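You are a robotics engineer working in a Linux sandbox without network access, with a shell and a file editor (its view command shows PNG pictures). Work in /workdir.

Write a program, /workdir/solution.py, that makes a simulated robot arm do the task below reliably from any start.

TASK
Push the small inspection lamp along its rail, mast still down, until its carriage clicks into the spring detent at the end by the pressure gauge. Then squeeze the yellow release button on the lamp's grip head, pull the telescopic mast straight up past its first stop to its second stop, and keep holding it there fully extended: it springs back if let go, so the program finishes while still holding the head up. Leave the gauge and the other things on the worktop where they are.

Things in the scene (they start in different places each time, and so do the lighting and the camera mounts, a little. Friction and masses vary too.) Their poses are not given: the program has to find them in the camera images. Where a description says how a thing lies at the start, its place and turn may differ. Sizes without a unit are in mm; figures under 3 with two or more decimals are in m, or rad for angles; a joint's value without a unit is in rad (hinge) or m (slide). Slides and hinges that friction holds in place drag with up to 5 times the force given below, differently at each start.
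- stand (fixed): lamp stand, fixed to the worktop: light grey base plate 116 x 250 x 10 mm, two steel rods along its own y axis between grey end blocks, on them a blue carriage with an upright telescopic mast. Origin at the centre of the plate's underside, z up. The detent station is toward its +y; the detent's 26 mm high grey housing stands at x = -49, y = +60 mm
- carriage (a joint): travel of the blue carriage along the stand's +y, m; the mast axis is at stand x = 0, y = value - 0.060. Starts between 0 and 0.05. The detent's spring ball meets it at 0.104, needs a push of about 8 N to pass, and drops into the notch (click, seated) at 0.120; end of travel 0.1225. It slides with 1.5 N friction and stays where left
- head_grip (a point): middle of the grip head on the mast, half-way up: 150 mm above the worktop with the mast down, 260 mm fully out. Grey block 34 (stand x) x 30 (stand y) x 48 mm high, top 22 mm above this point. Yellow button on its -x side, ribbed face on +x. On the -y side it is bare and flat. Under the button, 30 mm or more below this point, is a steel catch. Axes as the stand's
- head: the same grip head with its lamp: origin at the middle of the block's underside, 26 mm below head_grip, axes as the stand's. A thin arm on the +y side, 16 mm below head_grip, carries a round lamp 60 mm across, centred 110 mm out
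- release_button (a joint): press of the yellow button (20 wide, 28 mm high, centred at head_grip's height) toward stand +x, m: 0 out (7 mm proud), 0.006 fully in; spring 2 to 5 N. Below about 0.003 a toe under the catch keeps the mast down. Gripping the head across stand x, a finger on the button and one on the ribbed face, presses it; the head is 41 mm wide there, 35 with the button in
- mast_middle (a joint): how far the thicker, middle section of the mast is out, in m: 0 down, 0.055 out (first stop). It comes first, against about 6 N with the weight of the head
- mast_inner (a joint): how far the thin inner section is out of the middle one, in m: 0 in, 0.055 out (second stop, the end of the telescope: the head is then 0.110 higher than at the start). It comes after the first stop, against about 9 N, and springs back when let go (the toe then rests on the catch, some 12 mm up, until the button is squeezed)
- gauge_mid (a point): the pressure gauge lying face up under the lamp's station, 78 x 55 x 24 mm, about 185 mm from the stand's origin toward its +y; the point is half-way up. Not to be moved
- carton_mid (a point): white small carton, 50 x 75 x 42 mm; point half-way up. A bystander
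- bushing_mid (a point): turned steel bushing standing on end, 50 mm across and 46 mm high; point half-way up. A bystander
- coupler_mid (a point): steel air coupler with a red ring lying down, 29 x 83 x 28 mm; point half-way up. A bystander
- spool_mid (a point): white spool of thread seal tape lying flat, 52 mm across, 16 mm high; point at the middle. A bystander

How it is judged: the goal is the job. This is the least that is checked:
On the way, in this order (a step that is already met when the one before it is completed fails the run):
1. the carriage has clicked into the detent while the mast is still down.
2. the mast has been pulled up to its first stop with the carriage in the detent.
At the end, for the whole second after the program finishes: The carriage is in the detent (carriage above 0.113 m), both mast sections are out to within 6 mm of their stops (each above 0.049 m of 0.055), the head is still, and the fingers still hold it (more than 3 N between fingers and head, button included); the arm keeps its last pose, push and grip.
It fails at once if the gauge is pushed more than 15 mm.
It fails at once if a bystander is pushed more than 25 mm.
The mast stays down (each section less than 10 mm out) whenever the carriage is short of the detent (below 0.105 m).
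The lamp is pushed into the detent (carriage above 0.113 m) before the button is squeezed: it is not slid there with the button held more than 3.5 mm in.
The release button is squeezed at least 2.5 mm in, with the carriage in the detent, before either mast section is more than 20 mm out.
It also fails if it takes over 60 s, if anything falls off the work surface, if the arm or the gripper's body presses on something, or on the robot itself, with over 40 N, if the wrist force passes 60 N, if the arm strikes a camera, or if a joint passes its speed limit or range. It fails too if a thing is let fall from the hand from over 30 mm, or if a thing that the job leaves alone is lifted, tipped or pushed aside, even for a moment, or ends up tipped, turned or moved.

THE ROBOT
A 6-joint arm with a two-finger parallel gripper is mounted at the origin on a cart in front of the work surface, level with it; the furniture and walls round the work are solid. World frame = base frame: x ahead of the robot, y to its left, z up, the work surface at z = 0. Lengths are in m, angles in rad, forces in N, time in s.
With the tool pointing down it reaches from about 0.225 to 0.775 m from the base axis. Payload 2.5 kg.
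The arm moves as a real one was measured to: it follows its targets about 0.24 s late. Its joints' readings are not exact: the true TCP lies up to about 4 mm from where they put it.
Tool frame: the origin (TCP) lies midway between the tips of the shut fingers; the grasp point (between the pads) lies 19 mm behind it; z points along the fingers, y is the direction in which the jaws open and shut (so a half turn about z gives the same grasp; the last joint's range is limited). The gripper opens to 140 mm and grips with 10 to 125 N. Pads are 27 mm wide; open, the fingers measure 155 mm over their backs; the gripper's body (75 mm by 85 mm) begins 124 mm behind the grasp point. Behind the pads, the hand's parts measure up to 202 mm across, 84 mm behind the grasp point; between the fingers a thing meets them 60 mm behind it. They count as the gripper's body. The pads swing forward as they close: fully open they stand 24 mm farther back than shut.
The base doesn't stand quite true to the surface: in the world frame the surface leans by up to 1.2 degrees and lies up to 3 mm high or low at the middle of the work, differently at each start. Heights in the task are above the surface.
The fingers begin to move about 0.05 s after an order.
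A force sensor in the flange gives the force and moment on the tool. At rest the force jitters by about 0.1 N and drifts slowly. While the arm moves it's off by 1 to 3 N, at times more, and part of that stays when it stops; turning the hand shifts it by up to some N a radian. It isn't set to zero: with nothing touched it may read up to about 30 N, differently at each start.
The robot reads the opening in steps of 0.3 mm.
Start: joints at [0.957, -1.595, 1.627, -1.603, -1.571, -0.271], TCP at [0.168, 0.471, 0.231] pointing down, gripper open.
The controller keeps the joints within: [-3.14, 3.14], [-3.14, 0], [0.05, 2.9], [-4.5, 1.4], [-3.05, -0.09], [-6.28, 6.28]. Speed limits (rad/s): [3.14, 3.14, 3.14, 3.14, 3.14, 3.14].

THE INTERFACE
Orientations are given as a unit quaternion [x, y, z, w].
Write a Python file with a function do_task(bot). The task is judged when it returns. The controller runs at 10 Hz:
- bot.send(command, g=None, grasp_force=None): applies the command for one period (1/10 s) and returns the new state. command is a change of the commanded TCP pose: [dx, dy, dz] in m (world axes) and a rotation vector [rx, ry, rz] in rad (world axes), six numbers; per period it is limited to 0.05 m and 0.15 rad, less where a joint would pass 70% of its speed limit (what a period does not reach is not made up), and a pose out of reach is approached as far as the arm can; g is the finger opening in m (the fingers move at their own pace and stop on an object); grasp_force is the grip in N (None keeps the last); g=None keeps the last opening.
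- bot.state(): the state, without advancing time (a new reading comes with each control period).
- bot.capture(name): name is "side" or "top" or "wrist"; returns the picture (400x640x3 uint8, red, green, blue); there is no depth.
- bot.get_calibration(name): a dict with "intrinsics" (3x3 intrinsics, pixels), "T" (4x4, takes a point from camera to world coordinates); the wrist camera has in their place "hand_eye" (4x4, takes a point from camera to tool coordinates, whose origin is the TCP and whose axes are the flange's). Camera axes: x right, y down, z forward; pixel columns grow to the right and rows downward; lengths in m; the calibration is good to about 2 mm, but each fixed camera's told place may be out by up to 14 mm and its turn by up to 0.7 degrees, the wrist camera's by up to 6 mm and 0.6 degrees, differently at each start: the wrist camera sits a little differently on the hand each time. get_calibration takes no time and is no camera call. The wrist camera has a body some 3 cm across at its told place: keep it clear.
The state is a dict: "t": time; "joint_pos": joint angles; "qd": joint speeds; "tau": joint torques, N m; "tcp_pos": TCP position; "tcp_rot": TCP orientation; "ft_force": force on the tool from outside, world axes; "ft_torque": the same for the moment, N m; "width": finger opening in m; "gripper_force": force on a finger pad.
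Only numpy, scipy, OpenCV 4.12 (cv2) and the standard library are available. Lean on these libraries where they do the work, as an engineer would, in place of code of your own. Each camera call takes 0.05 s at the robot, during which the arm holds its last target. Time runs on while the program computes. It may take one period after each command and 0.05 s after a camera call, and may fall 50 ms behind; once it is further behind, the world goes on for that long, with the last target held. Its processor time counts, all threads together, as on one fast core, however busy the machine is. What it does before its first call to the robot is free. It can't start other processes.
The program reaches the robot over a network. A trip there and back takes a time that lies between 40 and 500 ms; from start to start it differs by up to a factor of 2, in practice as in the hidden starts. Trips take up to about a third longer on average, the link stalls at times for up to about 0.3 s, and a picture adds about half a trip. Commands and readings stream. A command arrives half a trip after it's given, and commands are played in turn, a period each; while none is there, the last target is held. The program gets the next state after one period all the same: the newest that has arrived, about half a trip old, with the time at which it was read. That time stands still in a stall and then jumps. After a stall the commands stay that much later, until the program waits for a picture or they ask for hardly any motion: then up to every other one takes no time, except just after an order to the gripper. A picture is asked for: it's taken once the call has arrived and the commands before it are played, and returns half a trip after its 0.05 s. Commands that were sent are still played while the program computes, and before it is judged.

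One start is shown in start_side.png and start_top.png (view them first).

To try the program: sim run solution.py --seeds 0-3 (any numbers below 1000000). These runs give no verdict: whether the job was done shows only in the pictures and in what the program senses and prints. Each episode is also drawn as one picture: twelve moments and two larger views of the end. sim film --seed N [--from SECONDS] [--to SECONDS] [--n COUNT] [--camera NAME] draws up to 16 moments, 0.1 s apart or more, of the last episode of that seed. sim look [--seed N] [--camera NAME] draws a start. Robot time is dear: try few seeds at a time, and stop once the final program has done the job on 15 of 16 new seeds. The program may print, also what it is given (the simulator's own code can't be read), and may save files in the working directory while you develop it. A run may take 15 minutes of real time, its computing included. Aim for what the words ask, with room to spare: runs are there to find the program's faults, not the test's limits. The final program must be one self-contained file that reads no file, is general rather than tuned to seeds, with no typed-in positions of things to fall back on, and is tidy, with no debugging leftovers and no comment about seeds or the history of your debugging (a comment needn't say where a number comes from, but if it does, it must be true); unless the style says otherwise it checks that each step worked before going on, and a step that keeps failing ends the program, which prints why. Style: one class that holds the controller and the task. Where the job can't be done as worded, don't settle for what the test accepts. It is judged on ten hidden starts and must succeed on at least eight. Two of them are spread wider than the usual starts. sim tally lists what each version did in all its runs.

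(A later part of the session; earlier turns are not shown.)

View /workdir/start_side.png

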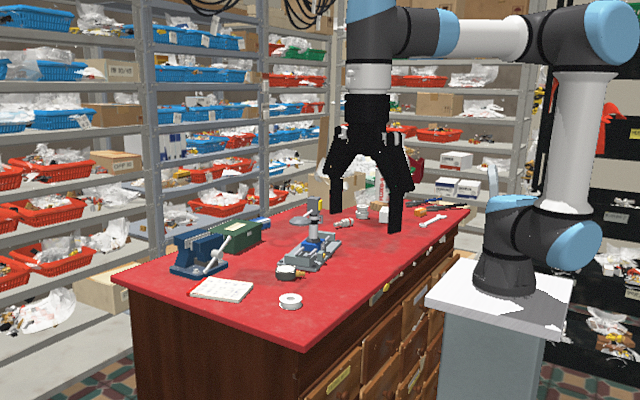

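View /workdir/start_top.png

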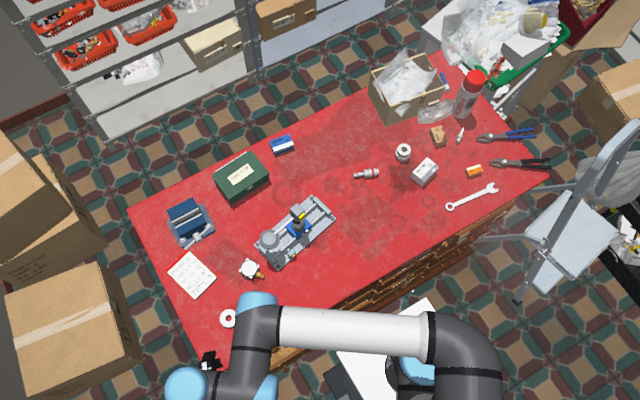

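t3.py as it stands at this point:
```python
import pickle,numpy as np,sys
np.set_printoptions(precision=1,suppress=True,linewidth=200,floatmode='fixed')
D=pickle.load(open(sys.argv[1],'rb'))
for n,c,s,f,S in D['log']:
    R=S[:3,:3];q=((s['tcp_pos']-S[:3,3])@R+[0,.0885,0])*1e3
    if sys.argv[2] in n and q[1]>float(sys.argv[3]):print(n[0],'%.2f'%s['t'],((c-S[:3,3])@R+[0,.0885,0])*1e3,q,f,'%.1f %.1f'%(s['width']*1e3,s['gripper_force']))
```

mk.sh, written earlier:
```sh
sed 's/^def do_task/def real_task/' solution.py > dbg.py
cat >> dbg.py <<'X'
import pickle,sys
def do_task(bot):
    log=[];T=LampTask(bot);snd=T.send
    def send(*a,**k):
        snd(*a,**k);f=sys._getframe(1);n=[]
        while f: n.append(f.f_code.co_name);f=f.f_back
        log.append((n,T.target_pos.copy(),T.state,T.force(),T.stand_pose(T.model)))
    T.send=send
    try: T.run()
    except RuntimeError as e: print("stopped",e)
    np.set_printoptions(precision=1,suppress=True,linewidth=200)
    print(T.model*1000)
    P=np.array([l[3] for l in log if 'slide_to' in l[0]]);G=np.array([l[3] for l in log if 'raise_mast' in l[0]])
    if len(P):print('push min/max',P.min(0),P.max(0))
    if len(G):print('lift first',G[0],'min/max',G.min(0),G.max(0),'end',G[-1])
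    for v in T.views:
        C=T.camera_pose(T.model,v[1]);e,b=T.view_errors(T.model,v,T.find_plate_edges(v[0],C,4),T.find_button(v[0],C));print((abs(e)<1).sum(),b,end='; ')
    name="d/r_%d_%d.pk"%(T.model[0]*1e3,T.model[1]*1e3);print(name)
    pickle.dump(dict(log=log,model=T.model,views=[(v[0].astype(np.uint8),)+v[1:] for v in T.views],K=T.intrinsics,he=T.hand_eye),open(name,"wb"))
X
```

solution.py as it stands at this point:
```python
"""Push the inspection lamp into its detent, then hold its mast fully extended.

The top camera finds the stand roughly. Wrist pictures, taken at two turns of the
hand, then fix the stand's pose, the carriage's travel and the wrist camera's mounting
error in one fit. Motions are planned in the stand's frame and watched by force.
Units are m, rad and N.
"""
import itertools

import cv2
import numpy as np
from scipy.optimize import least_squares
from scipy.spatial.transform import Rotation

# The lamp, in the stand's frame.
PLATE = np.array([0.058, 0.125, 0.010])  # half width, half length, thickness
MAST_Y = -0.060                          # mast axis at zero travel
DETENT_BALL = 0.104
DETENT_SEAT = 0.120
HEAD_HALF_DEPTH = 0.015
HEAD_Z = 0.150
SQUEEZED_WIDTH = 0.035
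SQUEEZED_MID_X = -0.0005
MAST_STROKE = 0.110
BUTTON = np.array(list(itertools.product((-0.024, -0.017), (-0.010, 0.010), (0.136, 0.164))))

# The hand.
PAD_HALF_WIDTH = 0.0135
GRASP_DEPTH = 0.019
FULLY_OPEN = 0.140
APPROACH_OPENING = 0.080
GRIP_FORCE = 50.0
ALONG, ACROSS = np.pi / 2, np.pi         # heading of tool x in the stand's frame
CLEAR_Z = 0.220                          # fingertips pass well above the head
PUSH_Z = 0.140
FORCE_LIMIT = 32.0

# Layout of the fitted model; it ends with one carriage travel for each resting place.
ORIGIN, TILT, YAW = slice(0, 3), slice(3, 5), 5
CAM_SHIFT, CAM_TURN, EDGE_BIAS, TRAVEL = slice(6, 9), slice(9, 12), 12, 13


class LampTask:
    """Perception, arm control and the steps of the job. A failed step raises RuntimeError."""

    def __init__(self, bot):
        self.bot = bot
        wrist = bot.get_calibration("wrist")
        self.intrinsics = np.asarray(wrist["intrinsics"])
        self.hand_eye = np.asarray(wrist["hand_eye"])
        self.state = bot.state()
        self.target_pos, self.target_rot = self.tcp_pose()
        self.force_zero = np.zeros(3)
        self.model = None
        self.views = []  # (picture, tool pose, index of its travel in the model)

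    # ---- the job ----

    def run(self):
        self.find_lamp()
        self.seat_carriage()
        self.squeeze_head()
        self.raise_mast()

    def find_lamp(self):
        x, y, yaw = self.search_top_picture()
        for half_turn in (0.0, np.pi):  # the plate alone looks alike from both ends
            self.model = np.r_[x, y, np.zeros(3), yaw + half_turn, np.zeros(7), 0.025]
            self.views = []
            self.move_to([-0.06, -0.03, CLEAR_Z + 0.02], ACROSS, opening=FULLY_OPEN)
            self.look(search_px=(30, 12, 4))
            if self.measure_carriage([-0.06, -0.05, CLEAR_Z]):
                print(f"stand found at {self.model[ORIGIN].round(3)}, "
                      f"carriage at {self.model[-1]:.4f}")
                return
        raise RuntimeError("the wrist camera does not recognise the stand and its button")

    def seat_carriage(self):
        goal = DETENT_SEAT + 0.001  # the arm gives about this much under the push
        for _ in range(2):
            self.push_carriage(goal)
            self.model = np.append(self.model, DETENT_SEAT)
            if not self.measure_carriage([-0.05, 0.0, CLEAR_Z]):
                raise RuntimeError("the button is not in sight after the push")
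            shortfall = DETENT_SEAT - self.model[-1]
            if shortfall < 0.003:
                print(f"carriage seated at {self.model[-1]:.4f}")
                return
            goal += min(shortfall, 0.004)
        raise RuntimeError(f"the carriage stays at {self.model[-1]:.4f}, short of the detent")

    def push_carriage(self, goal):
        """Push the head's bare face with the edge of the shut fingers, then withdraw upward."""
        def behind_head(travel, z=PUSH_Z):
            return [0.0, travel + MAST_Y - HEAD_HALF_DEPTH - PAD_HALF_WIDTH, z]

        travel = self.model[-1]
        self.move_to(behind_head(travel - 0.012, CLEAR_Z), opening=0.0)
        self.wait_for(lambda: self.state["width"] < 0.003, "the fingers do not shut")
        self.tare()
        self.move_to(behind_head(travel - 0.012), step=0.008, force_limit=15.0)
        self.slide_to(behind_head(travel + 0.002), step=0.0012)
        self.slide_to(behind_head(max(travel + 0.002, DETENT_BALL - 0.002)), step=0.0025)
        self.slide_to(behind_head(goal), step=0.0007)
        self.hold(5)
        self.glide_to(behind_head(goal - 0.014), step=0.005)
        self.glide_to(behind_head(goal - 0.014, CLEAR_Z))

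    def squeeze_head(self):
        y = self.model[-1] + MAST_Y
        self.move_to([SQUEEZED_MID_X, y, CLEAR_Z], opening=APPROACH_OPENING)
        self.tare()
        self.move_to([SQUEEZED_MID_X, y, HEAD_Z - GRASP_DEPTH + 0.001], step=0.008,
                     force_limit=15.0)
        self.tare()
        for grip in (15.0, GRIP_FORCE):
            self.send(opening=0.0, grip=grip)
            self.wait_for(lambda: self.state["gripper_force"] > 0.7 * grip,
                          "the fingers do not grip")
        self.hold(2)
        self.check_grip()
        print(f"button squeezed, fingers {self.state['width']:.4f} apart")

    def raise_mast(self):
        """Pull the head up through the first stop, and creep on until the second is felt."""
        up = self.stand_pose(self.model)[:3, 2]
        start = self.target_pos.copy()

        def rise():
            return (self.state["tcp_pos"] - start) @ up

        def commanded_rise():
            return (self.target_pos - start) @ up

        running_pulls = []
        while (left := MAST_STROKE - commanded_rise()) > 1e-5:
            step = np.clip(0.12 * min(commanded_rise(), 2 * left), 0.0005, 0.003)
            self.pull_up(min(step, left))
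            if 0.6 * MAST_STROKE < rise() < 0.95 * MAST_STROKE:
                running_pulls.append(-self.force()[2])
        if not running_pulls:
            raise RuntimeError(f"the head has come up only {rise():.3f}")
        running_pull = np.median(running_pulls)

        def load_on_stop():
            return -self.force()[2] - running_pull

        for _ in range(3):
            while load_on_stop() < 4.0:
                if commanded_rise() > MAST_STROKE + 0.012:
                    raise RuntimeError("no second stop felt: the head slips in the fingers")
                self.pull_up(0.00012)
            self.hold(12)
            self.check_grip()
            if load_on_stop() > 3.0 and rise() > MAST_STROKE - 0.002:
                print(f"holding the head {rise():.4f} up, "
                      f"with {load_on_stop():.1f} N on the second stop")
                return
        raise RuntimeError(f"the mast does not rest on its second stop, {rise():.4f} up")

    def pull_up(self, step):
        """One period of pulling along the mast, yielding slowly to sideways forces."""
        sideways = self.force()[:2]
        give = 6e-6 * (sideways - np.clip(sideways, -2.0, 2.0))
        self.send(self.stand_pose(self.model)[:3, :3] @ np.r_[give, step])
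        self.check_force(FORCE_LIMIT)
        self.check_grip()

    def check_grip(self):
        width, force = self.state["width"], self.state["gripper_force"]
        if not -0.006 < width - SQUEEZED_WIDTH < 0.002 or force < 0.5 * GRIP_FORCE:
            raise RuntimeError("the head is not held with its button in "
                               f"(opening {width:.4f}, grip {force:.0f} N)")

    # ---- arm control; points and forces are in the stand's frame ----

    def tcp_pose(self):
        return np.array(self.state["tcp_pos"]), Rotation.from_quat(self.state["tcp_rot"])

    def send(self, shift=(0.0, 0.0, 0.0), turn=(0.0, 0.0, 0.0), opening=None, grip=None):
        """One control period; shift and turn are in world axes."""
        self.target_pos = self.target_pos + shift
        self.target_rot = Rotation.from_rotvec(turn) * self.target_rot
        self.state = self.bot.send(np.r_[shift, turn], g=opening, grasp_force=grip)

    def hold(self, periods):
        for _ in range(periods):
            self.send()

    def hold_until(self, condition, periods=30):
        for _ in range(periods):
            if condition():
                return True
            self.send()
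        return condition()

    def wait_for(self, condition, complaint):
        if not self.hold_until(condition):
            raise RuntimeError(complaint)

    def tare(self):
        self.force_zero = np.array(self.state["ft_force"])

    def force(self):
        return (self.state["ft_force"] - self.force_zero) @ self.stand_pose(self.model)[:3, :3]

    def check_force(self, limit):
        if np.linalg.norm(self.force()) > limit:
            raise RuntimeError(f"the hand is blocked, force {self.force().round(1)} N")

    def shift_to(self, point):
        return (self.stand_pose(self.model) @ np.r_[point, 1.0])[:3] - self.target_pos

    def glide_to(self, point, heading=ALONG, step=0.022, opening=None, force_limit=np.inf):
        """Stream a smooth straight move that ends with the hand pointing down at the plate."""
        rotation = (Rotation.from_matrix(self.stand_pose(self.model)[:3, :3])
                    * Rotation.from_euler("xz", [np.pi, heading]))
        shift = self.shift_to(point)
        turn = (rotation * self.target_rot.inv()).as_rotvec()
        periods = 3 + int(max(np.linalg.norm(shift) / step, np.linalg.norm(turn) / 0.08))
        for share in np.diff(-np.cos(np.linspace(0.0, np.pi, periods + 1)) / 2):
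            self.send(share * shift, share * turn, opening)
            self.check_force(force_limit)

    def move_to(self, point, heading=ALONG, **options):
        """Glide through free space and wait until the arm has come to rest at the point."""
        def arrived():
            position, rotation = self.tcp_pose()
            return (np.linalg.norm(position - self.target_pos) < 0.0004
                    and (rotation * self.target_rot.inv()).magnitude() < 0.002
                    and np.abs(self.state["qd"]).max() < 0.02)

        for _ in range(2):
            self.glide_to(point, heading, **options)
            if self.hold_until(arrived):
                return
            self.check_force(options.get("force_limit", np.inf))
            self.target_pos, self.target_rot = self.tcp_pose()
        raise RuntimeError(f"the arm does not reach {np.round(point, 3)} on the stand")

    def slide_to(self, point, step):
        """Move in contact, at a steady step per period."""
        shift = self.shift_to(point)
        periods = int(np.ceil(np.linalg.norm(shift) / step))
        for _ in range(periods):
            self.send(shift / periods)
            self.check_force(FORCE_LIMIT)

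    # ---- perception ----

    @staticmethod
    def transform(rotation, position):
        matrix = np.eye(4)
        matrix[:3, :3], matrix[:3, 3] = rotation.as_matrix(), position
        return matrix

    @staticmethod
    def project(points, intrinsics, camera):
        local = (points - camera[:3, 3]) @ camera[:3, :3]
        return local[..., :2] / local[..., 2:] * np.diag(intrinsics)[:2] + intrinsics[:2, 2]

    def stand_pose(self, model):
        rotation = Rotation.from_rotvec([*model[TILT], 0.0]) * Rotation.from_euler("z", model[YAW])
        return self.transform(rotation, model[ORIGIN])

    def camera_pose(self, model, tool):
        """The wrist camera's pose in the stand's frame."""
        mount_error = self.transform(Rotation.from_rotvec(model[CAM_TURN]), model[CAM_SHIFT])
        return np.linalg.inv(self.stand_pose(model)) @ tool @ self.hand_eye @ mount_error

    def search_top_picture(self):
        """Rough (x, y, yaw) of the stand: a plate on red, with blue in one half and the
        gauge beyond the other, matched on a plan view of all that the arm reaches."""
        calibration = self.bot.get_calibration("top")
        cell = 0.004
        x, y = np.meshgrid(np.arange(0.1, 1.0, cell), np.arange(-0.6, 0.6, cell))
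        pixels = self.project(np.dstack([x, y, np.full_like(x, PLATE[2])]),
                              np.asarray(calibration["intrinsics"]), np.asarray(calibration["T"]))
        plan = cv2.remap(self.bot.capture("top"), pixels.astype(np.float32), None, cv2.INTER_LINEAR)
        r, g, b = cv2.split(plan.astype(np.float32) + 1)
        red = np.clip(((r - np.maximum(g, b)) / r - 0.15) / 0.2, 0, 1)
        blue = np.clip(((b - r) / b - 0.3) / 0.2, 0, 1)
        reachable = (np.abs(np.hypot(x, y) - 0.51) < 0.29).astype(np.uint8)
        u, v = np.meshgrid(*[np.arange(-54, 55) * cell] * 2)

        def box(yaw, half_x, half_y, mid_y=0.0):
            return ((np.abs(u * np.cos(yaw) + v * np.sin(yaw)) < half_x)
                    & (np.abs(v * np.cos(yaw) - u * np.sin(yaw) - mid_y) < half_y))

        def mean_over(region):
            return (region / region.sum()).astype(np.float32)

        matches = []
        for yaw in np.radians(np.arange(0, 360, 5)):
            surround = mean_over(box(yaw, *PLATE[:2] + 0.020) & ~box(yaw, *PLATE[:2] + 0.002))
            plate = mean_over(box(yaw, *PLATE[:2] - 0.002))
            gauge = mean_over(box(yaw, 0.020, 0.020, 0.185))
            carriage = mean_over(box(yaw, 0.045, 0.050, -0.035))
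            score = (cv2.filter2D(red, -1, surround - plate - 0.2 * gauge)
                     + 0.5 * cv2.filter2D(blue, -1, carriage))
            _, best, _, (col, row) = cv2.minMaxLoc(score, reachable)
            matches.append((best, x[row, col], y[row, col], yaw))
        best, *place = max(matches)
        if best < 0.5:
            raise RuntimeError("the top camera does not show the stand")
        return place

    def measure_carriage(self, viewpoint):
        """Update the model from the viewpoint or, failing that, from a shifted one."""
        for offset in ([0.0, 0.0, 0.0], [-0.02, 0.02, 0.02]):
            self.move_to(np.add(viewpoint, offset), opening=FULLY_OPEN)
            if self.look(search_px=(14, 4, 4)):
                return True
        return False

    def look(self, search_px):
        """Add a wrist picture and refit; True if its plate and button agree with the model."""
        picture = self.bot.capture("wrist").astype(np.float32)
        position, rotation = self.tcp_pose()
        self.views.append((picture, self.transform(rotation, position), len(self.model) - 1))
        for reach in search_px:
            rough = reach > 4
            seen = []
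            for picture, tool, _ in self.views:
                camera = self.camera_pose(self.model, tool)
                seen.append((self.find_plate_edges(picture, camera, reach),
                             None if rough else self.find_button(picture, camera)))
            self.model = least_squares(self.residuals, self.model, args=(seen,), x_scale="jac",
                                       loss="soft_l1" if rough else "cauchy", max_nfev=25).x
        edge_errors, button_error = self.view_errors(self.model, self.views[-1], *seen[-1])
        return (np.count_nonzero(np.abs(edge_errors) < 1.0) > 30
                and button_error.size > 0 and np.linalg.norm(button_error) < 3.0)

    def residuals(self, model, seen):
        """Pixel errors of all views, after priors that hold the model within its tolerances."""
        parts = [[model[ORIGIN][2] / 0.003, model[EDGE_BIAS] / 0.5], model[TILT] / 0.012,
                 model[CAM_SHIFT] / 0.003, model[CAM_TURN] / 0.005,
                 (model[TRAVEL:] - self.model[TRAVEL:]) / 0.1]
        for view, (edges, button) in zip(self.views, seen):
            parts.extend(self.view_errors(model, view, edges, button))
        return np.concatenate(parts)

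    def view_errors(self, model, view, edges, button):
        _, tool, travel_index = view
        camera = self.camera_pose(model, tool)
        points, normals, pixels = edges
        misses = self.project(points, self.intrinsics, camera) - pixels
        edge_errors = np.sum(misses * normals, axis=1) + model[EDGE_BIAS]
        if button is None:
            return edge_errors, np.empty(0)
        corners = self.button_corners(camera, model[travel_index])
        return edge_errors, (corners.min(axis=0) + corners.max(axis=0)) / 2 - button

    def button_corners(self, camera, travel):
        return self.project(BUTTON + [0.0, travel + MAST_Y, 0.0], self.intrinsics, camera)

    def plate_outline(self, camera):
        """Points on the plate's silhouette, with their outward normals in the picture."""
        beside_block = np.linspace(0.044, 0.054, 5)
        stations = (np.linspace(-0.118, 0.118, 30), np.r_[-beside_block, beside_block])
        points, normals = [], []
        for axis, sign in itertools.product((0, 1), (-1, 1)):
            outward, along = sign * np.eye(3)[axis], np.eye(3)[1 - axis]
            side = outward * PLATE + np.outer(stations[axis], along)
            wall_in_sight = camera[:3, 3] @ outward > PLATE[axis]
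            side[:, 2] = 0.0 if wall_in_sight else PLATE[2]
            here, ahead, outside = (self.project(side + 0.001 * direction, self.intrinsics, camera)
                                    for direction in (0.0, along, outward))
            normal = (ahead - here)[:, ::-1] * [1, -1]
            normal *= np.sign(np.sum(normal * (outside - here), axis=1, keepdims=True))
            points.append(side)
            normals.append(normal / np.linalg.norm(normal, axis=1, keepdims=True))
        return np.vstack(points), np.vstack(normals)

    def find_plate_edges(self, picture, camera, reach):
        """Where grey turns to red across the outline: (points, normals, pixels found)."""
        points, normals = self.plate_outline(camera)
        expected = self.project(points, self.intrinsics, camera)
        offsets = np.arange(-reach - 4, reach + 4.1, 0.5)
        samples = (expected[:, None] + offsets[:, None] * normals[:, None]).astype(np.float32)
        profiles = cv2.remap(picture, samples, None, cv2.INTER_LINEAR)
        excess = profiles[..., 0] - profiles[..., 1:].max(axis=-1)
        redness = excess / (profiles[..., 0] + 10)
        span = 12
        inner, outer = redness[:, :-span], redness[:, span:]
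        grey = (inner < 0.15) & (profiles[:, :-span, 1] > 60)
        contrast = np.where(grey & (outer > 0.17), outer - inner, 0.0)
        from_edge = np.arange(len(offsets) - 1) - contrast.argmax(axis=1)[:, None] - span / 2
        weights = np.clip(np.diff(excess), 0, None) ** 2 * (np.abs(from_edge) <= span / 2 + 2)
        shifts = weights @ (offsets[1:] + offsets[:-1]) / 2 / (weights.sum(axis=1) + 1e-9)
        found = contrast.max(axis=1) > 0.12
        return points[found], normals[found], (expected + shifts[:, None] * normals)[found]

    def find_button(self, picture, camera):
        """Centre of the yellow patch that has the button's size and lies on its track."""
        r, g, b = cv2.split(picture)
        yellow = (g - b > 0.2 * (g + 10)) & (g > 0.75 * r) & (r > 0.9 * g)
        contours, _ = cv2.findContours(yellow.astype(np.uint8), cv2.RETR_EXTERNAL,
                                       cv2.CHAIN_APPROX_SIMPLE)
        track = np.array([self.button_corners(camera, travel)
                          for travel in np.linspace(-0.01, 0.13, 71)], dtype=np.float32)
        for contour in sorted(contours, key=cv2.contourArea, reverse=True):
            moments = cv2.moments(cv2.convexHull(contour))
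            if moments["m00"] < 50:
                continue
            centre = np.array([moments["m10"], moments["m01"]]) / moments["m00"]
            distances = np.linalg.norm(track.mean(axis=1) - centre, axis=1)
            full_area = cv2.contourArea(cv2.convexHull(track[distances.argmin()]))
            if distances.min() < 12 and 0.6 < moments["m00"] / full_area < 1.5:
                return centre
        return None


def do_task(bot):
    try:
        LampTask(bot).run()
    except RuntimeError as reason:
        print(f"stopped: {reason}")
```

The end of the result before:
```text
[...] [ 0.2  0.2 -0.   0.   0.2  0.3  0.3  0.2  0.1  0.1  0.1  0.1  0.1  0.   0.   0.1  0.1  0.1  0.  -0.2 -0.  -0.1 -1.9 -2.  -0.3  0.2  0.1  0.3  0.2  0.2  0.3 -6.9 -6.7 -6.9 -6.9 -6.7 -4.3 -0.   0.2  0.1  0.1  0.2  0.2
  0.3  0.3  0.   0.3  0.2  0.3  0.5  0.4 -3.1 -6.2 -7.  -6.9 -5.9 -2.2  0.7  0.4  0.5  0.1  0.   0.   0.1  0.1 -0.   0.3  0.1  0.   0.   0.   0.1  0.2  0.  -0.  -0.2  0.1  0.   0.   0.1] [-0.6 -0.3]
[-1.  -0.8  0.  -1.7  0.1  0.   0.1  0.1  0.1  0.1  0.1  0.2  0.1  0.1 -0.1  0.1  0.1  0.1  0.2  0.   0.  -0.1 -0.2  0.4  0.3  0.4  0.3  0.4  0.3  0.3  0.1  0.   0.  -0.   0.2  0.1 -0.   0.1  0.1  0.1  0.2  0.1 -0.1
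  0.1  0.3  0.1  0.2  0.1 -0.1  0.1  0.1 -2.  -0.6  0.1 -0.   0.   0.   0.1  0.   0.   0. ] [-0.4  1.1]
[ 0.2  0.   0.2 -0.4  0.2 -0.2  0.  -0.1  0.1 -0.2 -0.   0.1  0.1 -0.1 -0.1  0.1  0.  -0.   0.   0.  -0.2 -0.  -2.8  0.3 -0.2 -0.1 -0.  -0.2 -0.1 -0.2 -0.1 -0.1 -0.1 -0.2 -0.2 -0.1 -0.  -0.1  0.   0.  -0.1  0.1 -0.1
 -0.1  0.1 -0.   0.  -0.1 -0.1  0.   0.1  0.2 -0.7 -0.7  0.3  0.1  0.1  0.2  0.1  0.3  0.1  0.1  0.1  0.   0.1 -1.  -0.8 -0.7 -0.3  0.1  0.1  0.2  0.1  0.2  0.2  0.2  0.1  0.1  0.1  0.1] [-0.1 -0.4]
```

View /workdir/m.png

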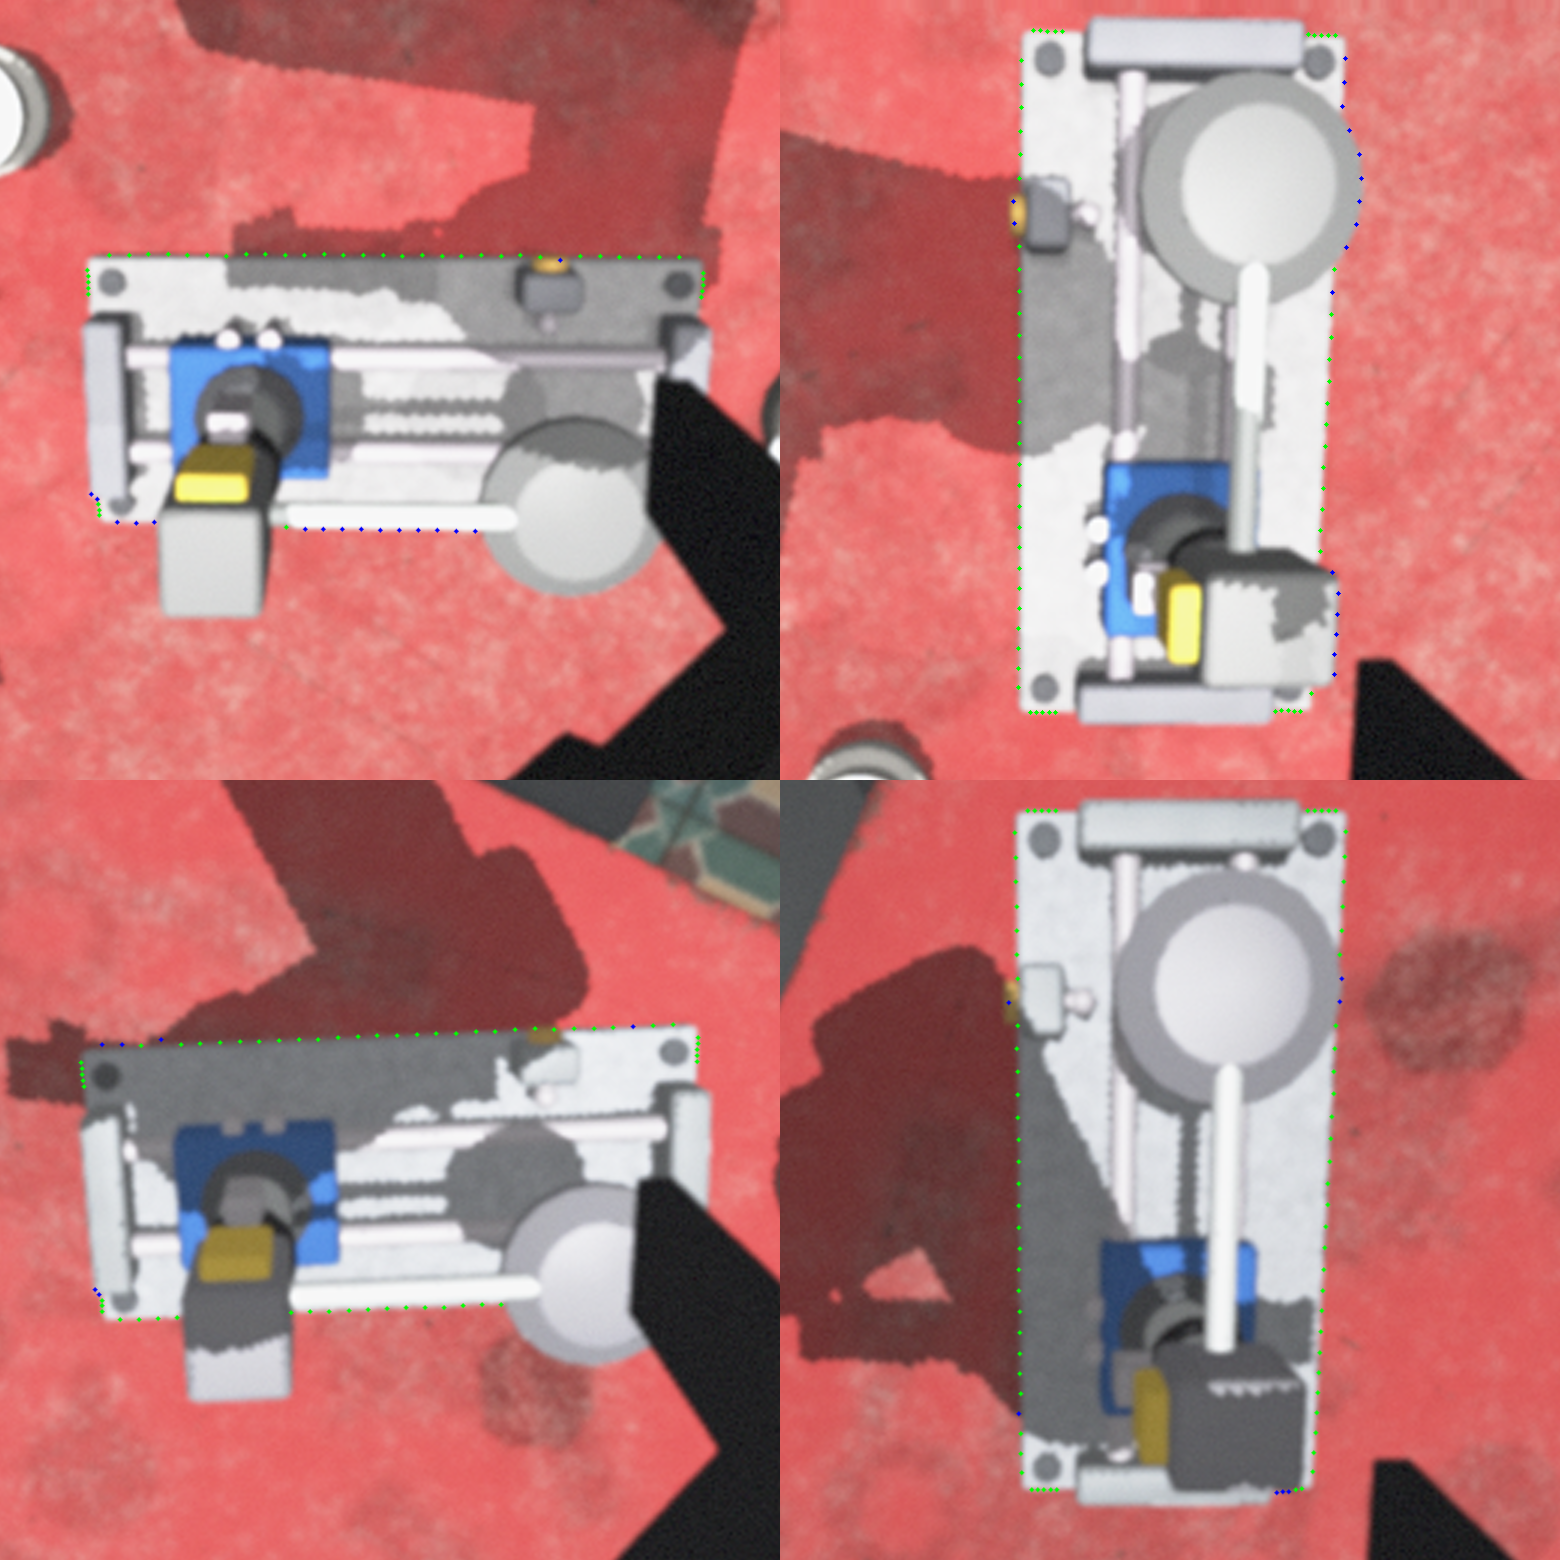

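```bash
cd /workdir; python - <<'E'
s=open('solution.py').read()
def rep(a,b):
    global s
    assert s.count(a)==1,a
    s=s.replace(a,b)
rep("self.move_to([-0.06, -0.03, CLEAR_Z + 0.02], ACROSS","self.move_to([0.03, -0.02, CLEAR_Z + 0.02], ACROSS")
rep("self.measure_carriage([-0.06, -0.05, CLEAR_Z])","self.measure_carriage([-0.05, -0.05, CLEAR_Z])")
rep("""FORCE_LIMIT = 32.0
""","""FORCE_LIMIT = 32.0                       # while sliding or pulling
DETENT_FORCE_LIMIT = 52.0                # the ball can stick far harder than its nominal 8 N
PUSH_STIFFNESS = 3800.0                  # N per m commanded against a stuck carriage, at most
""")
rep("""MAST_STROKE = 0.110
""","""MAST_STROKE = 0.110
LAMP_Y, LAMP_RADIUS = 0.110, 0.030       # from the mast axis
""")
rep("""        self.slide_to(behind_head(max(travel + 0.002, DETENT_BALL - 0.002)), step=0.0025)
        self.slide_to(behind_head(goal), step=0.0007)
        self.hold(5)
        self.glide_to(behind_head(goal - 0.014), step=0.005)
        self.glide_to(behind_head(goal - 0.014, CLEAR_Z))
""","""
        # Readings come too late to stop a stroke, so each is only as long as keeps the force
        # within its limit if the ball holds. The first is brisk, which passes the ball best.
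        pushed = DETENT_BALL + (DETENT_FORCE_LIMIT - 8.0) / PUSH_STIFFNESS
        self.slide_to(behind_head(pushed), step=0.005, force_limit=DETENT_FORCE_LIMIT)
        while pushed < goal:
            self.come_to_rest()
            stroke = (DETENT_FORCE_LIMIT - np.linalg.norm(self.force())) / PUSH_STIFFNESS
            if stroke < 0.0004:
                break
            pushed = min(pushed + stroke, goal)
            self.slide_to(behind_head(pushed), step=0.002, force_limit=np.inf)
        self.hold(5)
        self.glide_to(behind_head(DETENT_BALL - 0.005), step=0.006)
        self.glide_to(behind_head(DETENT_BALL - 0.005, CLEAR_Z))
""")
rep("            self.hold(12)\n","            self.come_to_rest()\n")
rep("""    def tare(self):""","""    def come_to_rest(self):
        \"\"\"Wait out the commands on their way: a picture returns only once they are played.\"\"\"
        self.bot.capture("wrist")
        self.hold(4)
        self.wait_for(self.is_still, "the arm does not come to rest")

    def is_still(self):
        return np.abs(self.state["qd"]).max() < 0.02

    def tare(self):""")
rep("""and np.abs(self.state["qd"]).max() < 0.02)""","and self.is_still())")
rep("def slide_to(self, point, step):","def slide_to(self, point, step, force_limit=FORCE_LIMIT):")
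rep("""            self.send(shift / periods)
            self.check_force(FORCE_LIMIT)""","""            self.send(shift / periods)
            self.check_force(force_limit)""")
rep("step=0.022","step=0.020");rep("/ 0.08))","/ 0.07))")
rep("for picture, tool, _ in self.views:","for picture, tool, travel_index in self.views:")
rep("""                seen.append((self.find_plate_edges(picture, camera, reach),
                             None if rough else self.find_button(picture, camera)))
""","""                edges = self.find_plate_edges(picture, camera, self.model[travel_index], reach)
                seen.append((edges, None if rough else self.find_button(picture, camera)))
""")
rep("def find_plate_edges(self, picture, camera, reach):","""@staticmethod
    def behind_lamp(points, camera, travel):
        \"\"\"Which points the head, the lamp or its arm hides, or nearly hides, from the camera.\"\"\"
        eye = camera[:3, 3]
        hidden = np.zeros(len(points), bool)
        for height in HEAD_Z + np.array([-0.025, -0.010, 0.005, 0.020]):
            x, y, _ = (eye + (points - eye) * (height - eye[2]) / (points[:, 2:] - eye[2])).T
            y = y - travel - MAST_Y
            hidden |= (np.abs(x) < 0.024) & (np.abs(y) < HEAD_HALF_DEPTH + 0.005)
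            if height < HEAD_Z:
                hidden |= (np.abs(x) < 0.008) & (y > 0) & (y < LAMP_Y)
                hidden |= np.hypot(x, y - LAMP_Y) < LAMP_RADIUS + 0.003
        return hidden

    def find_plate_edges(self, picture, camera, travel, reach):""")
rep("found = contrast.max(axis=1) > 0.12","found = (contrast.max(axis=1) > 0.12) & ~self.behind_lamp(points, camera, travel)")
open('solution.py','w').write(s)
m=open('mk.sh').read().replace("T.find_plate_edges(v[0],C,4)","T.find_plate_edges(v[0],C,T.model[v[2]],4)").replace("if 'slide_to' in l[0]","if 'slide_to' in l[0] or ('push_carriage' in l[0] and 'hold' in l[0])")
open('mk.sh','w').write(m)
E
sh mk.sh; sim run dbg.py --seeds 4-8
```

```text
seed 4: ran (32.28 s, 0.52 s of it while the program computed)
  peaks (forces smoothed over 0.04 s; joint_speed as a share of its limit): {'wrist_N': 35.52, 'joint_speed': 0.48}
  printed:
    stand found at [ 0.526  0.058 -0.001], carriage at 0.0309
    carriage seated at 0.1205
    button squeezed, fingers 0.0330 apart
    holding the head 0.1110 up, with 7.6 N on the second stop
    [ 526.5   57.8   -1.6   -1.7   18.3 6182.1   -1.     0.9   -1.2    0.2    2.     2.4  256.3   30.5  120.5]
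    push min/max [ -1.2 -34.8  -1.6] [1.4 1.3 3.1]
    lift first [-2.1  0.3  6.7] min/max [ -2.2  -0.9 -17.1] [1.9 1.1 6.7] end [ -0.   1. -17.]
    60 [-0.3  0.2]; 62 [-0.2 -0.3]; 71 [-0.4 -0. ]; d/r_526_57.pk
seed 5: ran (35.06 s, 0.47 s of it while the program computed)
  peaks (forces smoothed over 0.04 s; joint_speed as a share of its limit): {'wrist_N': 39.13, 'joint_speed': 0.4}
  printed:
    stand found at [ 0.606 -0.123 -0.004], carriage at 0.0016
    carriage seated at 0.1210
    button squeezed, fingers 0.0328 apart
    holding the head 0.1111 up, with 8.0 N on the second stop
    [ 606.1 -122.9   -3.5   19.2    7.4 5936.5   -2.5    4.    -1.5   -2.3    0.6   -2.8  148.5    2.3  121. ]
    push min/max [ -7.5 -37.1  -0.4] [ 0.4 -0.3  8.3]
    lift first [-4.6  0.2  6.9] min/max [ -4.8  -0.4 -16.8] [0.  1.2 6.9] end [ -0.7   0.2 -16.8]
    62 [-0.1 -0.1]; 62 [-0.3 -0.1]; 71 [-0.2 -0. ]; d/r_606_-122.pk
seed 6: ran (32.24 s, 0.41 s of it while the program computed)
  peaks (forces smoothed over 0.04 s; joint_speed as a share of its limit): {'wrist_N': 34.76, 'joint_speed': 0.5}
  printed:
    stand found at [ 0.512 -0.087  0.003], carriage at 0.0488
    carriage seated at 0.1201
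    button squeezed, fingers 0.0328 apart
    holding the head 0.1110 up, with 9.2 N on the second stop
    [511.7 -87.5   2.7  -0.7  19.9 181.   -2.2  -0.9   2.    1.8   1.9   1.4 456.4  48.9 120.1]
    push min/max [ -1.1 -32.6  -5.2] [0.5 1.6 0.9]
    lift first [-4.   1.4  7.4] min/max [ -4.   -2.9 -18.3] [-0.4  1.4  7.4] end [ -0.5  -2.5 -18.3]
    64 [-0.2  0.4]; 63 [-0.2 -0.2]; 70 [-0.3 -0. ]; d/r_511_-87.pk
seed 7: ran (32.33 s, 0.43 s of it while the program computed)
  peaks (forces smoothed over 0.04 s; joint_speed as a share of its limit): {'wrist_N': 44.92, 'joint_speed': 0.38}
  printed:
    stand found at [ 0.533 -0.047 -0.   ], carriage at 0.0134
    carriage seated at 0.1202
    button squeezed, fingers 0.0328 apart
    holding the head 0.1111 up, with 8.4 N on the second stop
    [ 532.5  -46.8   -0.1   13.8   -2.  5595.     0.6   -0.1   -0.     3.9   -0.3    2.4  336.8   13.6  120.2]
    push min/max [ -6.4 -41.5  -0.2] [ 1.6 -0.1 21.9]
    lift first [-0.7 -0.2  6.4] min/max [ -0.9  -2.2 -17.6] [2.6 1.5 6.4] end [  0.9  -1.  -17.6]
    67 [0.4 0.1]; 66 [-0.2  0.4]; 70 [-0.2 -0. ]; d/r_532_-46.pk
seed 8: ran (32.22 s, 0.43 s of it while the program computed)
  peaks (forces smoothed over 0.04 s; joint_speed as a share of its limit): {'wrist_N': 33.82, 'joint_speed': 0.51}
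  printed:
    stand found at [ 0.5    0.012 -0.   ], carriage at 0.0436
    carriage seated at 0.1192
    button squeezed, fingers 0.0328 apart
    holding the head 0.1110 up, with 8.3 N on the second stop
    [500.2  11.7   0.   -0.   11.1 365.6   0.4  -1.1  -0.3   1.8  -0.6  -4.9 203.6  43.6 119.2]
    push min/max [ -1.6 -32.3  -5.1] [0.7 2.1 0.9]
    lift first [-3.3  0.1  7.8] min/max [ -3.4  -1.6 -16.7] [1.6 0.8 7.8] end [  1.   -1.3 -16.7]
    63 [ 0.3 -0.4]; 62 [-0.2  0.3]; 70 [0.2 0. ]; d/r_500_11.pk
seed 4 drawn, picture: /workdir/pics/film_13_4.png
seed 5 drawn, picture: /workdir/pics/film_13_5.png
seed 6 drawn, picture: /workdir/pics/film_13_6.png
seed 7 drawn, picture: /workdir/pics/film_13_7.png
seed 8 drawn, picture: /workdir/pics/film_13_8.png
5 run
```

```bash
cd /workdir; for f in d/r_532_-46.pk d/r_606_-122.pk d/r_511_-87.pk d/r_500_11.pk; do echo $f; python t3.py $f push_carriage 97 | head -26; done
```

View /workdir/pics/film_13_7.png

```text
d/r_532_-46.pk
hold 14.63 [ -0.0 115.6 140.0] [  0.7 108.5 140.7] [ -5.6 -34.8  18.8] -0.0 16.9
hold 14.74 [ -0.0 115.6 140.0] [  0.8 109.5 140.7] [ -6.4 -41.5  21.9] -0.0 20.4
hold 14.82 [ -0.0 115.6 140.0] [  0.3 113.9 140.4] [ 1.1 -0.1  1.0] 0.0 0.0
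hold 14.94 [ -0.0 115.6 140.0] [  0.0 115.2 140.0] [ 1.4 -0.7  0.3] 0.0 0.0
slide_to 15.04 [ -0.0 117.4 140.0] [  0.0 115.4 140.0] [ 1.0 -1.1  0.2] 0.0 0.0
slide_to 15.13 [ -0.0 119.2 140.0] [ -0.0 115.6 140.0] [ 1.0 -1.1  0.2] 0.0 0.0
slide_to 15.22 [ -0.0 121.0 140.0] [ -0.0 116.2 140.0] [ 1.1 -1.1 -0.0] 0.0 0.0
hold 15.33 [ -0.0 121.0 140.0] [  0.0 117.6 140.0] [ 0.6 -4.1  1.3] -0.0 1.4
hold 15.44 [ -0.0 121.0 140.0] [  0.1 118.6 140.0] [-0.4 -8.0  3.0] -0.0 3.5
hold 15.54 [ -0.0 121.0 140.0] [  0.1 119.3 140.0] [-1.0 -8.3  3.6] -0.0 3.5
hold 15.63 [ -0.0 121.0 140.0] [  0.1 119.8 140.1] [-0.7 -8.5  3.4] -0.0 3.5
hold 15.74 [ -0.0 121.0 140.0] [  0.1 120.0 140.1] [-1.0 -8.7  3.5] -0.0 3.7
glide_to 15.83 [ -0.0 119.5 140.0] [  0.1 120.1 140.1] [-0.7 -8.7  3.6] -0.0 3.8
glide_to 15.93 [ -0.0 115.5 140.0] [  0.2 120.0 140.1] [-0.9 -8.6  3.8] -0.0 3.7
glide_to 16.03 [ -0.0 110.0 140.0] [  0.1 119.6 140.0] [-0.5 -5.3  2.3] -0.0 2.3
glide_to 16.13 [ -0.0 104.5 140.0] [  0.0 118.2 140.0] [-0.1 -0.3 -0.1] -0.0 0.0
glide_to 16.23 [ -0.0 100.5 140.0] [  0.0 114.9 140.0] [ 0.6 -0.4 -0.0] -0.0 0.0
glide_to 16.34 [ -0.0  99.0 140.0] [ -0.0 110.0 140.0] [ 0.9 -1.1  0.5] -0.0 0.0
glide_to 16.44 [ -0.0  99.0 144.0] [  0.1 105.7 140.1] [ 0.7 -0.4  0.1] -0.0 0.0
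glide_to 16.54 [ -0.0  99.0 155.1] [ -0.0 102.4 140.2] [-0.1 -0.2 -0.1] -0.0 0.0
glide_to 16.64 [ -0.0  99.0 171.1] [ -0.1 100.6 142.1] [ 0.2 -0.5 -0.2] -0.0 0.0
glide_to 16.73 [ -0.0  99.0 188.9] [ -0.1  99.7 147.1] [ 0.7 -0.3 -0.4] -0.0 0.0
glide_to 16.82 [ -0.0  99.0 204.9] [  0.1  99.4 156.0] [ 0.7 -0.1 -0.3] -0.0 0.0
glide_to 16.93 [ -0.0  99.0 216.0] [  0.3  99.3 170.6] [ 0.4 -0.7 -0.3] -0.0 0.0
glide_to 17.04 [ -0.0  99.0 220.0] [  0.5  99.2 186.9] [ 0.2 -0.7  0.3] -0.0 0.0
d/r_606_-122.pk
hold 15.93 [  0.0 115.6 140.0] [  0.0 108.7 140.5] [ -7.4 -29.0   8.0] 0.0 14.1
hold 16.03 [  0.0 115.6 140.0] [  0.1 109.4 140.5] [ -7.4 -32.9   8.2] 0.0 16.3
hold 16.13 [  0.0 115.6 140.0] [  0.1 109.8 140.5] [ -7.4 -35.3   8.3] 0.0 17.3
hold 16.23 [  0.0 115.6 140.0] [  0.1 109.9 140.5] [ -7.4 -36.4   8.3] 0.0 17.7
slide_to 16.33 [  0.0 117.4 140.0] [  0.1 110.0 140.5] [ -7.5 -36.8   8.3] 0.0 17.9
slide_to 16.43 [  0.0 119.3 140.0] [  0.1 110.0 140.5] [ -7.1 -37.1   8.3] 0.0 18.0
hold 16.74 [  0.0 119.3 140.0] [  0.0 118.2 140.0] [-0.8 -0.4  0.7] 0.0 0.0
hold 16.84 [  0.0 119.3 140.0] [  0.0 118.6 140.0] [-1.3 -3.2  1.8] 0.0 1.0
hold 16.93 [  0.0 119.3 140.0] [  0.0 118.7 140.0] [-1.2 -4.0  2.1] 0.0 1.3
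hold 17.03 [  0.0 119.3 140.0] [  0.0 118.7 140.1] [-1.3 -4.5  1.6] 0.0 1.5
slide_to 17.13 [  0.0 121.0 140.0] [  0.1 118.7 140.1] [-1.6 -4.5  1.8] 0.0 1.6
hold 17.23 [  0.0 121.0 140.0] [  0.0 118.8 140.0] [-1.4 -4.9  1.8] 0.0 1.7
hold 17.34 [  0.0 121.0 140.0] [  0.1 119.1 140.1] [-1.6 -6.0  1.9] 0.0 2.6
hold 17.44 [  0.0 121.0 140.0] [  0.1 119.5 140.1] [-1.8 -6.9  1.9] 0.0 2.8
hold 17.53 [  0.0 121.0 140.0] [  0.1 119.8 140.1] [-1.4 -6.6  0.9] 0.0 2.8
hold 17.64 [  0.0 121.0 140.0] [  0.1 120.0 140.1] [-1.8 -6.6  1.2] 0.0 2.8
glide_to 17.73 [ -0.0 119.5 140.0] [  0.1 120.1 140.0] [-1.5 -6.6  1.1] 0.0 2.8
glide_to 17.83 [ -0.0 115.5 140.0] [  0.1 120.1 140.1] [-1.4 -6.4  0.7] 0.0 2.8
glide_to 17.93 [  0.0 110.0 140.0] [  0.1 119.8 140.0] [-1.0 -5.2  0.4] 0.0 2.1
glide_to 18.04 [  0.0 104.5 140.0] [  0.0 118.7 140.0] [-0.2 -0.5  0.4] 0.0 0.0
glide_to 18.13 [  0.0 100.5 140.0] [  0.0 115.9 140.0] [-0.8 -0.4  0.5] 0.0 0.0
glide_to 18.23 [  0.0  99.0 140.0] [  0.0 111.6 140.0] [-0.8 -0.6  0.5] 0.0 0.0
glide_to 18.33 [  0.0  99.0 144.0] [  0.0 107.1 140.0] [-1.0  0.0  0.7] 0.0 0.0
glide_to 18.43 [  0.0  99.0 155.1] [  0.0 103.3 140.0] [-0.1 -0.1  0.4] 0.0 0.0
glide_to 18.54 [ -0.0  99.0 171.1] [ -0.0 100.9 141.3] [-0.2 -0.6 -0.3] 0.0 0.0
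glide_to 18.63 [ -0.0  99.0 188.9] [ -0.1  99.9 145.3] [-1.3 -1.0 -0.7] 0.0 0.0
d/r_511_-87.pk
hold 14.20 [ -0.0 115.6 140.0] [ -0.1 108.6 140.6] [  0.5 -26.9  -5.2] -0.0 14.0
hold 14.30 [ -0.0 115.6 140.0] [ -0.1 109.5 140.7] [  0.4 -32.6  -5.1] -0.0 16.7
hold 14.38 [ -0.0 115.6 140.0] [ -0.1 110.1 140.7] [ -0.4 -21.7  -3.5] -0.0 9.8
hold 14.50 [ -0.0 115.6 140.0] [ -0.1 115.0 140.0] [-0.7  0.5 -0.1] -0.0 0.0
slide_to 14.59 [ -0.0 117.4 140.0] [ -0.0 115.4 140.0] [-0.6  0.9  0.2] -0.0 0.0
slide_to 14.59 [ -0.0 119.2 140.0] [ -0.0 115.4 140.0] [-0.6  0.9  0.2] -0.0 0.0
slide_to 14.59 [ -0.0 121.0 140.0] [ -0.0 115.4 140.0] [-0.6  0.9  0.2] -0.0 0.0
hold 14.90 [ -0.0 121.0 140.0] [ -0.0 116.8 140.0] [-0.8  1.6  0.9] -0.0 0.0
hold 15.00 [ -0.0 121.0 140.0] [ -0.0 117.3 140.0] [-0.7  0.7  0.3] -0.0 0.0
hold 15.10 [ -0.0 121.0 140.0] [ -0.0 118.1 140.0] [-0.1 -2.0 -0.5] -0.0 1.5
hold 15.20 [ -0.0 121.0 140.0] [ -0.0 118.9 140.1] [ 0.3 -4.3 -0.8] -0.0 2.7
hold 15.30 [ -0.0 121.0 140.0] [ -0.0 119.5 140.1] [-0.1 -5.6 -1.3] -0.0 3.1
glide_to 15.40 [ -0.0 119.5 140.0] [ -0.0 119.8 140.1] [ 0.5 -5.4 -1.2] -0.0 3.1
glide_to 15.50 [ -0.0 115.5 140.0] [ -0.1 119.9 140.1] [ 0.5 -5.3 -1.1] -0.0 3.0
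glide_to 15.58 [  0.0 110.0 140.0] [ -0.1 119.5 140.1] [-0.3 -2.6 -0.9] -0.0 1.9
glide_to 15.70 [  0.0 104.5 140.0] [ -0.0 117.8 140.0] [ 0.3  2.1 -0.0] -0.0 0.0
glide_to 15.80 [  0.0 100.5 140.0] [  0.0 114.2 140.0] [ 0.2  0.8 -0.4] -0.0 0.0
glide_to 15.89 [  0.0  99.0 140.0] [  0.0 110.1 140.0] [-0.6  0.9 -0.5] -0.0 0.0
glide_to 16.00 [  0.0  99.0 144.0] [  0.0 105.4 140.0] [ 0.0  0.2 -0.3] -0.0 0.0
glide_to 16.10 [  0.0  99.0 155.1] [ -0.0 102.3 140.2] [-1.1  1.5 -0.2] -0.0 0.0
glide_to 16.20 [  0.0  99.0 171.1] [ -0.1 100.6 142.0] [-0.4  0.3 -0.9] -0.0 0.0
glide_to 16.30 [  0.0  99.0 188.9] [ -0.1  99.7 147.7] [-0.6  0.3 -1.1] -0.0 0.0
glide_to 16.39 [  0.0  99.0 204.9] [  0.1  99.3 157.0] [-0.3  0.4 -1.0] -0.0 0.0
glide_to 16.50 [  0.0  99.0 216.0] [  0.3  98.9 171.8] [-0.2  1.5 -1.3] -0.0 0.0
glide_to 16.60 [  0.0  99.0 220.0] [  0.5  98.8 186.9] [ 0.4  0.1 -0.5] -0.0 0.0
d/r_500_11.pk
hold 13.85 [  0.0 115.6 140.0] [ -0.3 109.1 140.2] [ -1.3 -22.6  -4.5] -0.0 12.0
hold 13.95 [  0.0 115.6 140.0] [ -0.3 110.1 140.5] [ -1.4 -27.7  -5.0] -0.0 14.6
hold 14.05 [  0.0 115.6 140.0] [ -0.3 110.5 140.6] [ -1.5 -30.7  -5.1] -0.0 15.9
hold 14.15 [  0.0 115.6 140.0] [ -0.3 110.7 140.6] [ -1.4 -31.7  -5.1] -0.0 16.4
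slide_to 14.24 [  0.0 117.3 140.0] [ -0.3 110.8 140.6] [ -1.2 -32.3  -5.1] -0.0 16.7
slide_to 14.35 [  0.0 119.1 140.0] [ -0.2 114.3 140.0] [0.1 2.1 0.1] 0.0 0.1
slide_to 14.45 [  0.0 120.8 140.0] [ -0.0 116.4 140.0] [0.3 0.3 0.5] 0.0 0.0
hold 14.68 [  0.0 120.8 140.0] [ -0.0 118.8 140.1] [ 0.1 -4.6 -1.2] -0.0 2.8
hold 14.75 [  0.0 120.8 140.0] [ -0.0 119.3 140.1] [ 0.2 -4.7 -1.7] -0.0 2.5
hold 14.88 [  0.0 120.8 140.0] [ -0.1 119.9 140.0] [-0.2 -4.0 -2.0] -0.0 2.4
hold 14.98 [  0.0 120.8 140.0] [ -0.1 120.0 140.0] [ 0.0 -4.6 -2.1] -0.0 2.6
slide_to 15.07 [  0.0 121.0 140.0] [ -0.1 120.0 140.0] [-0.2 -4.9 -2.1] -0.0 2.7
hold 15.18 [  0.0 121.0 140.0] [ -0.1 120.1 140.0] [-0.1 -5.3 -2.0] -0.0 2.8
hold 15.28 [  0.0 121.0 140.0] [ -0.1 120.1 140.1] [ 0.4 -5.1 -1.6] -0.0 2.9
hold 15.38 [  0.0 121.0 140.0] [ -0.1 120.1 140.1] [ 0.1 -5.1 -2.0] -0.0 3.0
hold 15.48 [  0.0 121.0 140.0] [ -0.1 120.1 140.1] [-0.2 -5.0 -2.2] -0.0 3.0
hold 15.58 [  0.0 121.0 140.0] [ -0.1 120.2 140.1] [-0.2 -5.3 -1.8] -0.0 3.0
glide_to 15.68 [ -0.0 119.5 140.0] [ -0.1 120.2 140.1] [-0.1 -5.2 -2.1] -0.0 3.0
glide_to 15.78 [ -0.0 115.5 140.0] [ -0.1 120.1 140.0] [-0.4 -5.4 -1.5] -0.0 2.9
glide_to 15.88 [ -0.0 110.0 140.0] [ -0.1 119.6 140.0] [-0.2 -1.9 -0.7] -0.0 1.3
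glide_to 15.98 [ -0.0 104.5 140.0] [  0.0 118.1 140.0] [ 0.2  1.0 -0.5] 0.0 0.0
glide_to 16.07 [ -0.0 100.5 140.0] [  0.0 114.9 140.0] [-0.0  0.8  0.5] 0.0 0.0
glide_to 16.18 [ -0.0  99.0 140.0] [  0.0 110.1 140.0] [-0.0  1.4  0.2] 0.0 0.0
glide_to 16.28 [ -0.0  99.0 144.0] [  0.0 105.7 140.0] [-0.1  0.9  0.0] 0.0 0.0
glide_to 16.38 [ -0.0  99.0 155.1] [ -0.0 102.5 140.2] [-0.2  1.3  0.4] 0.0 0.0
glide_to 16.48 [ -0.0  99.0 171.1] [ -0.1 100.7 142.0] [-0.0  1.6 -0.5] 0.0 0.0
```

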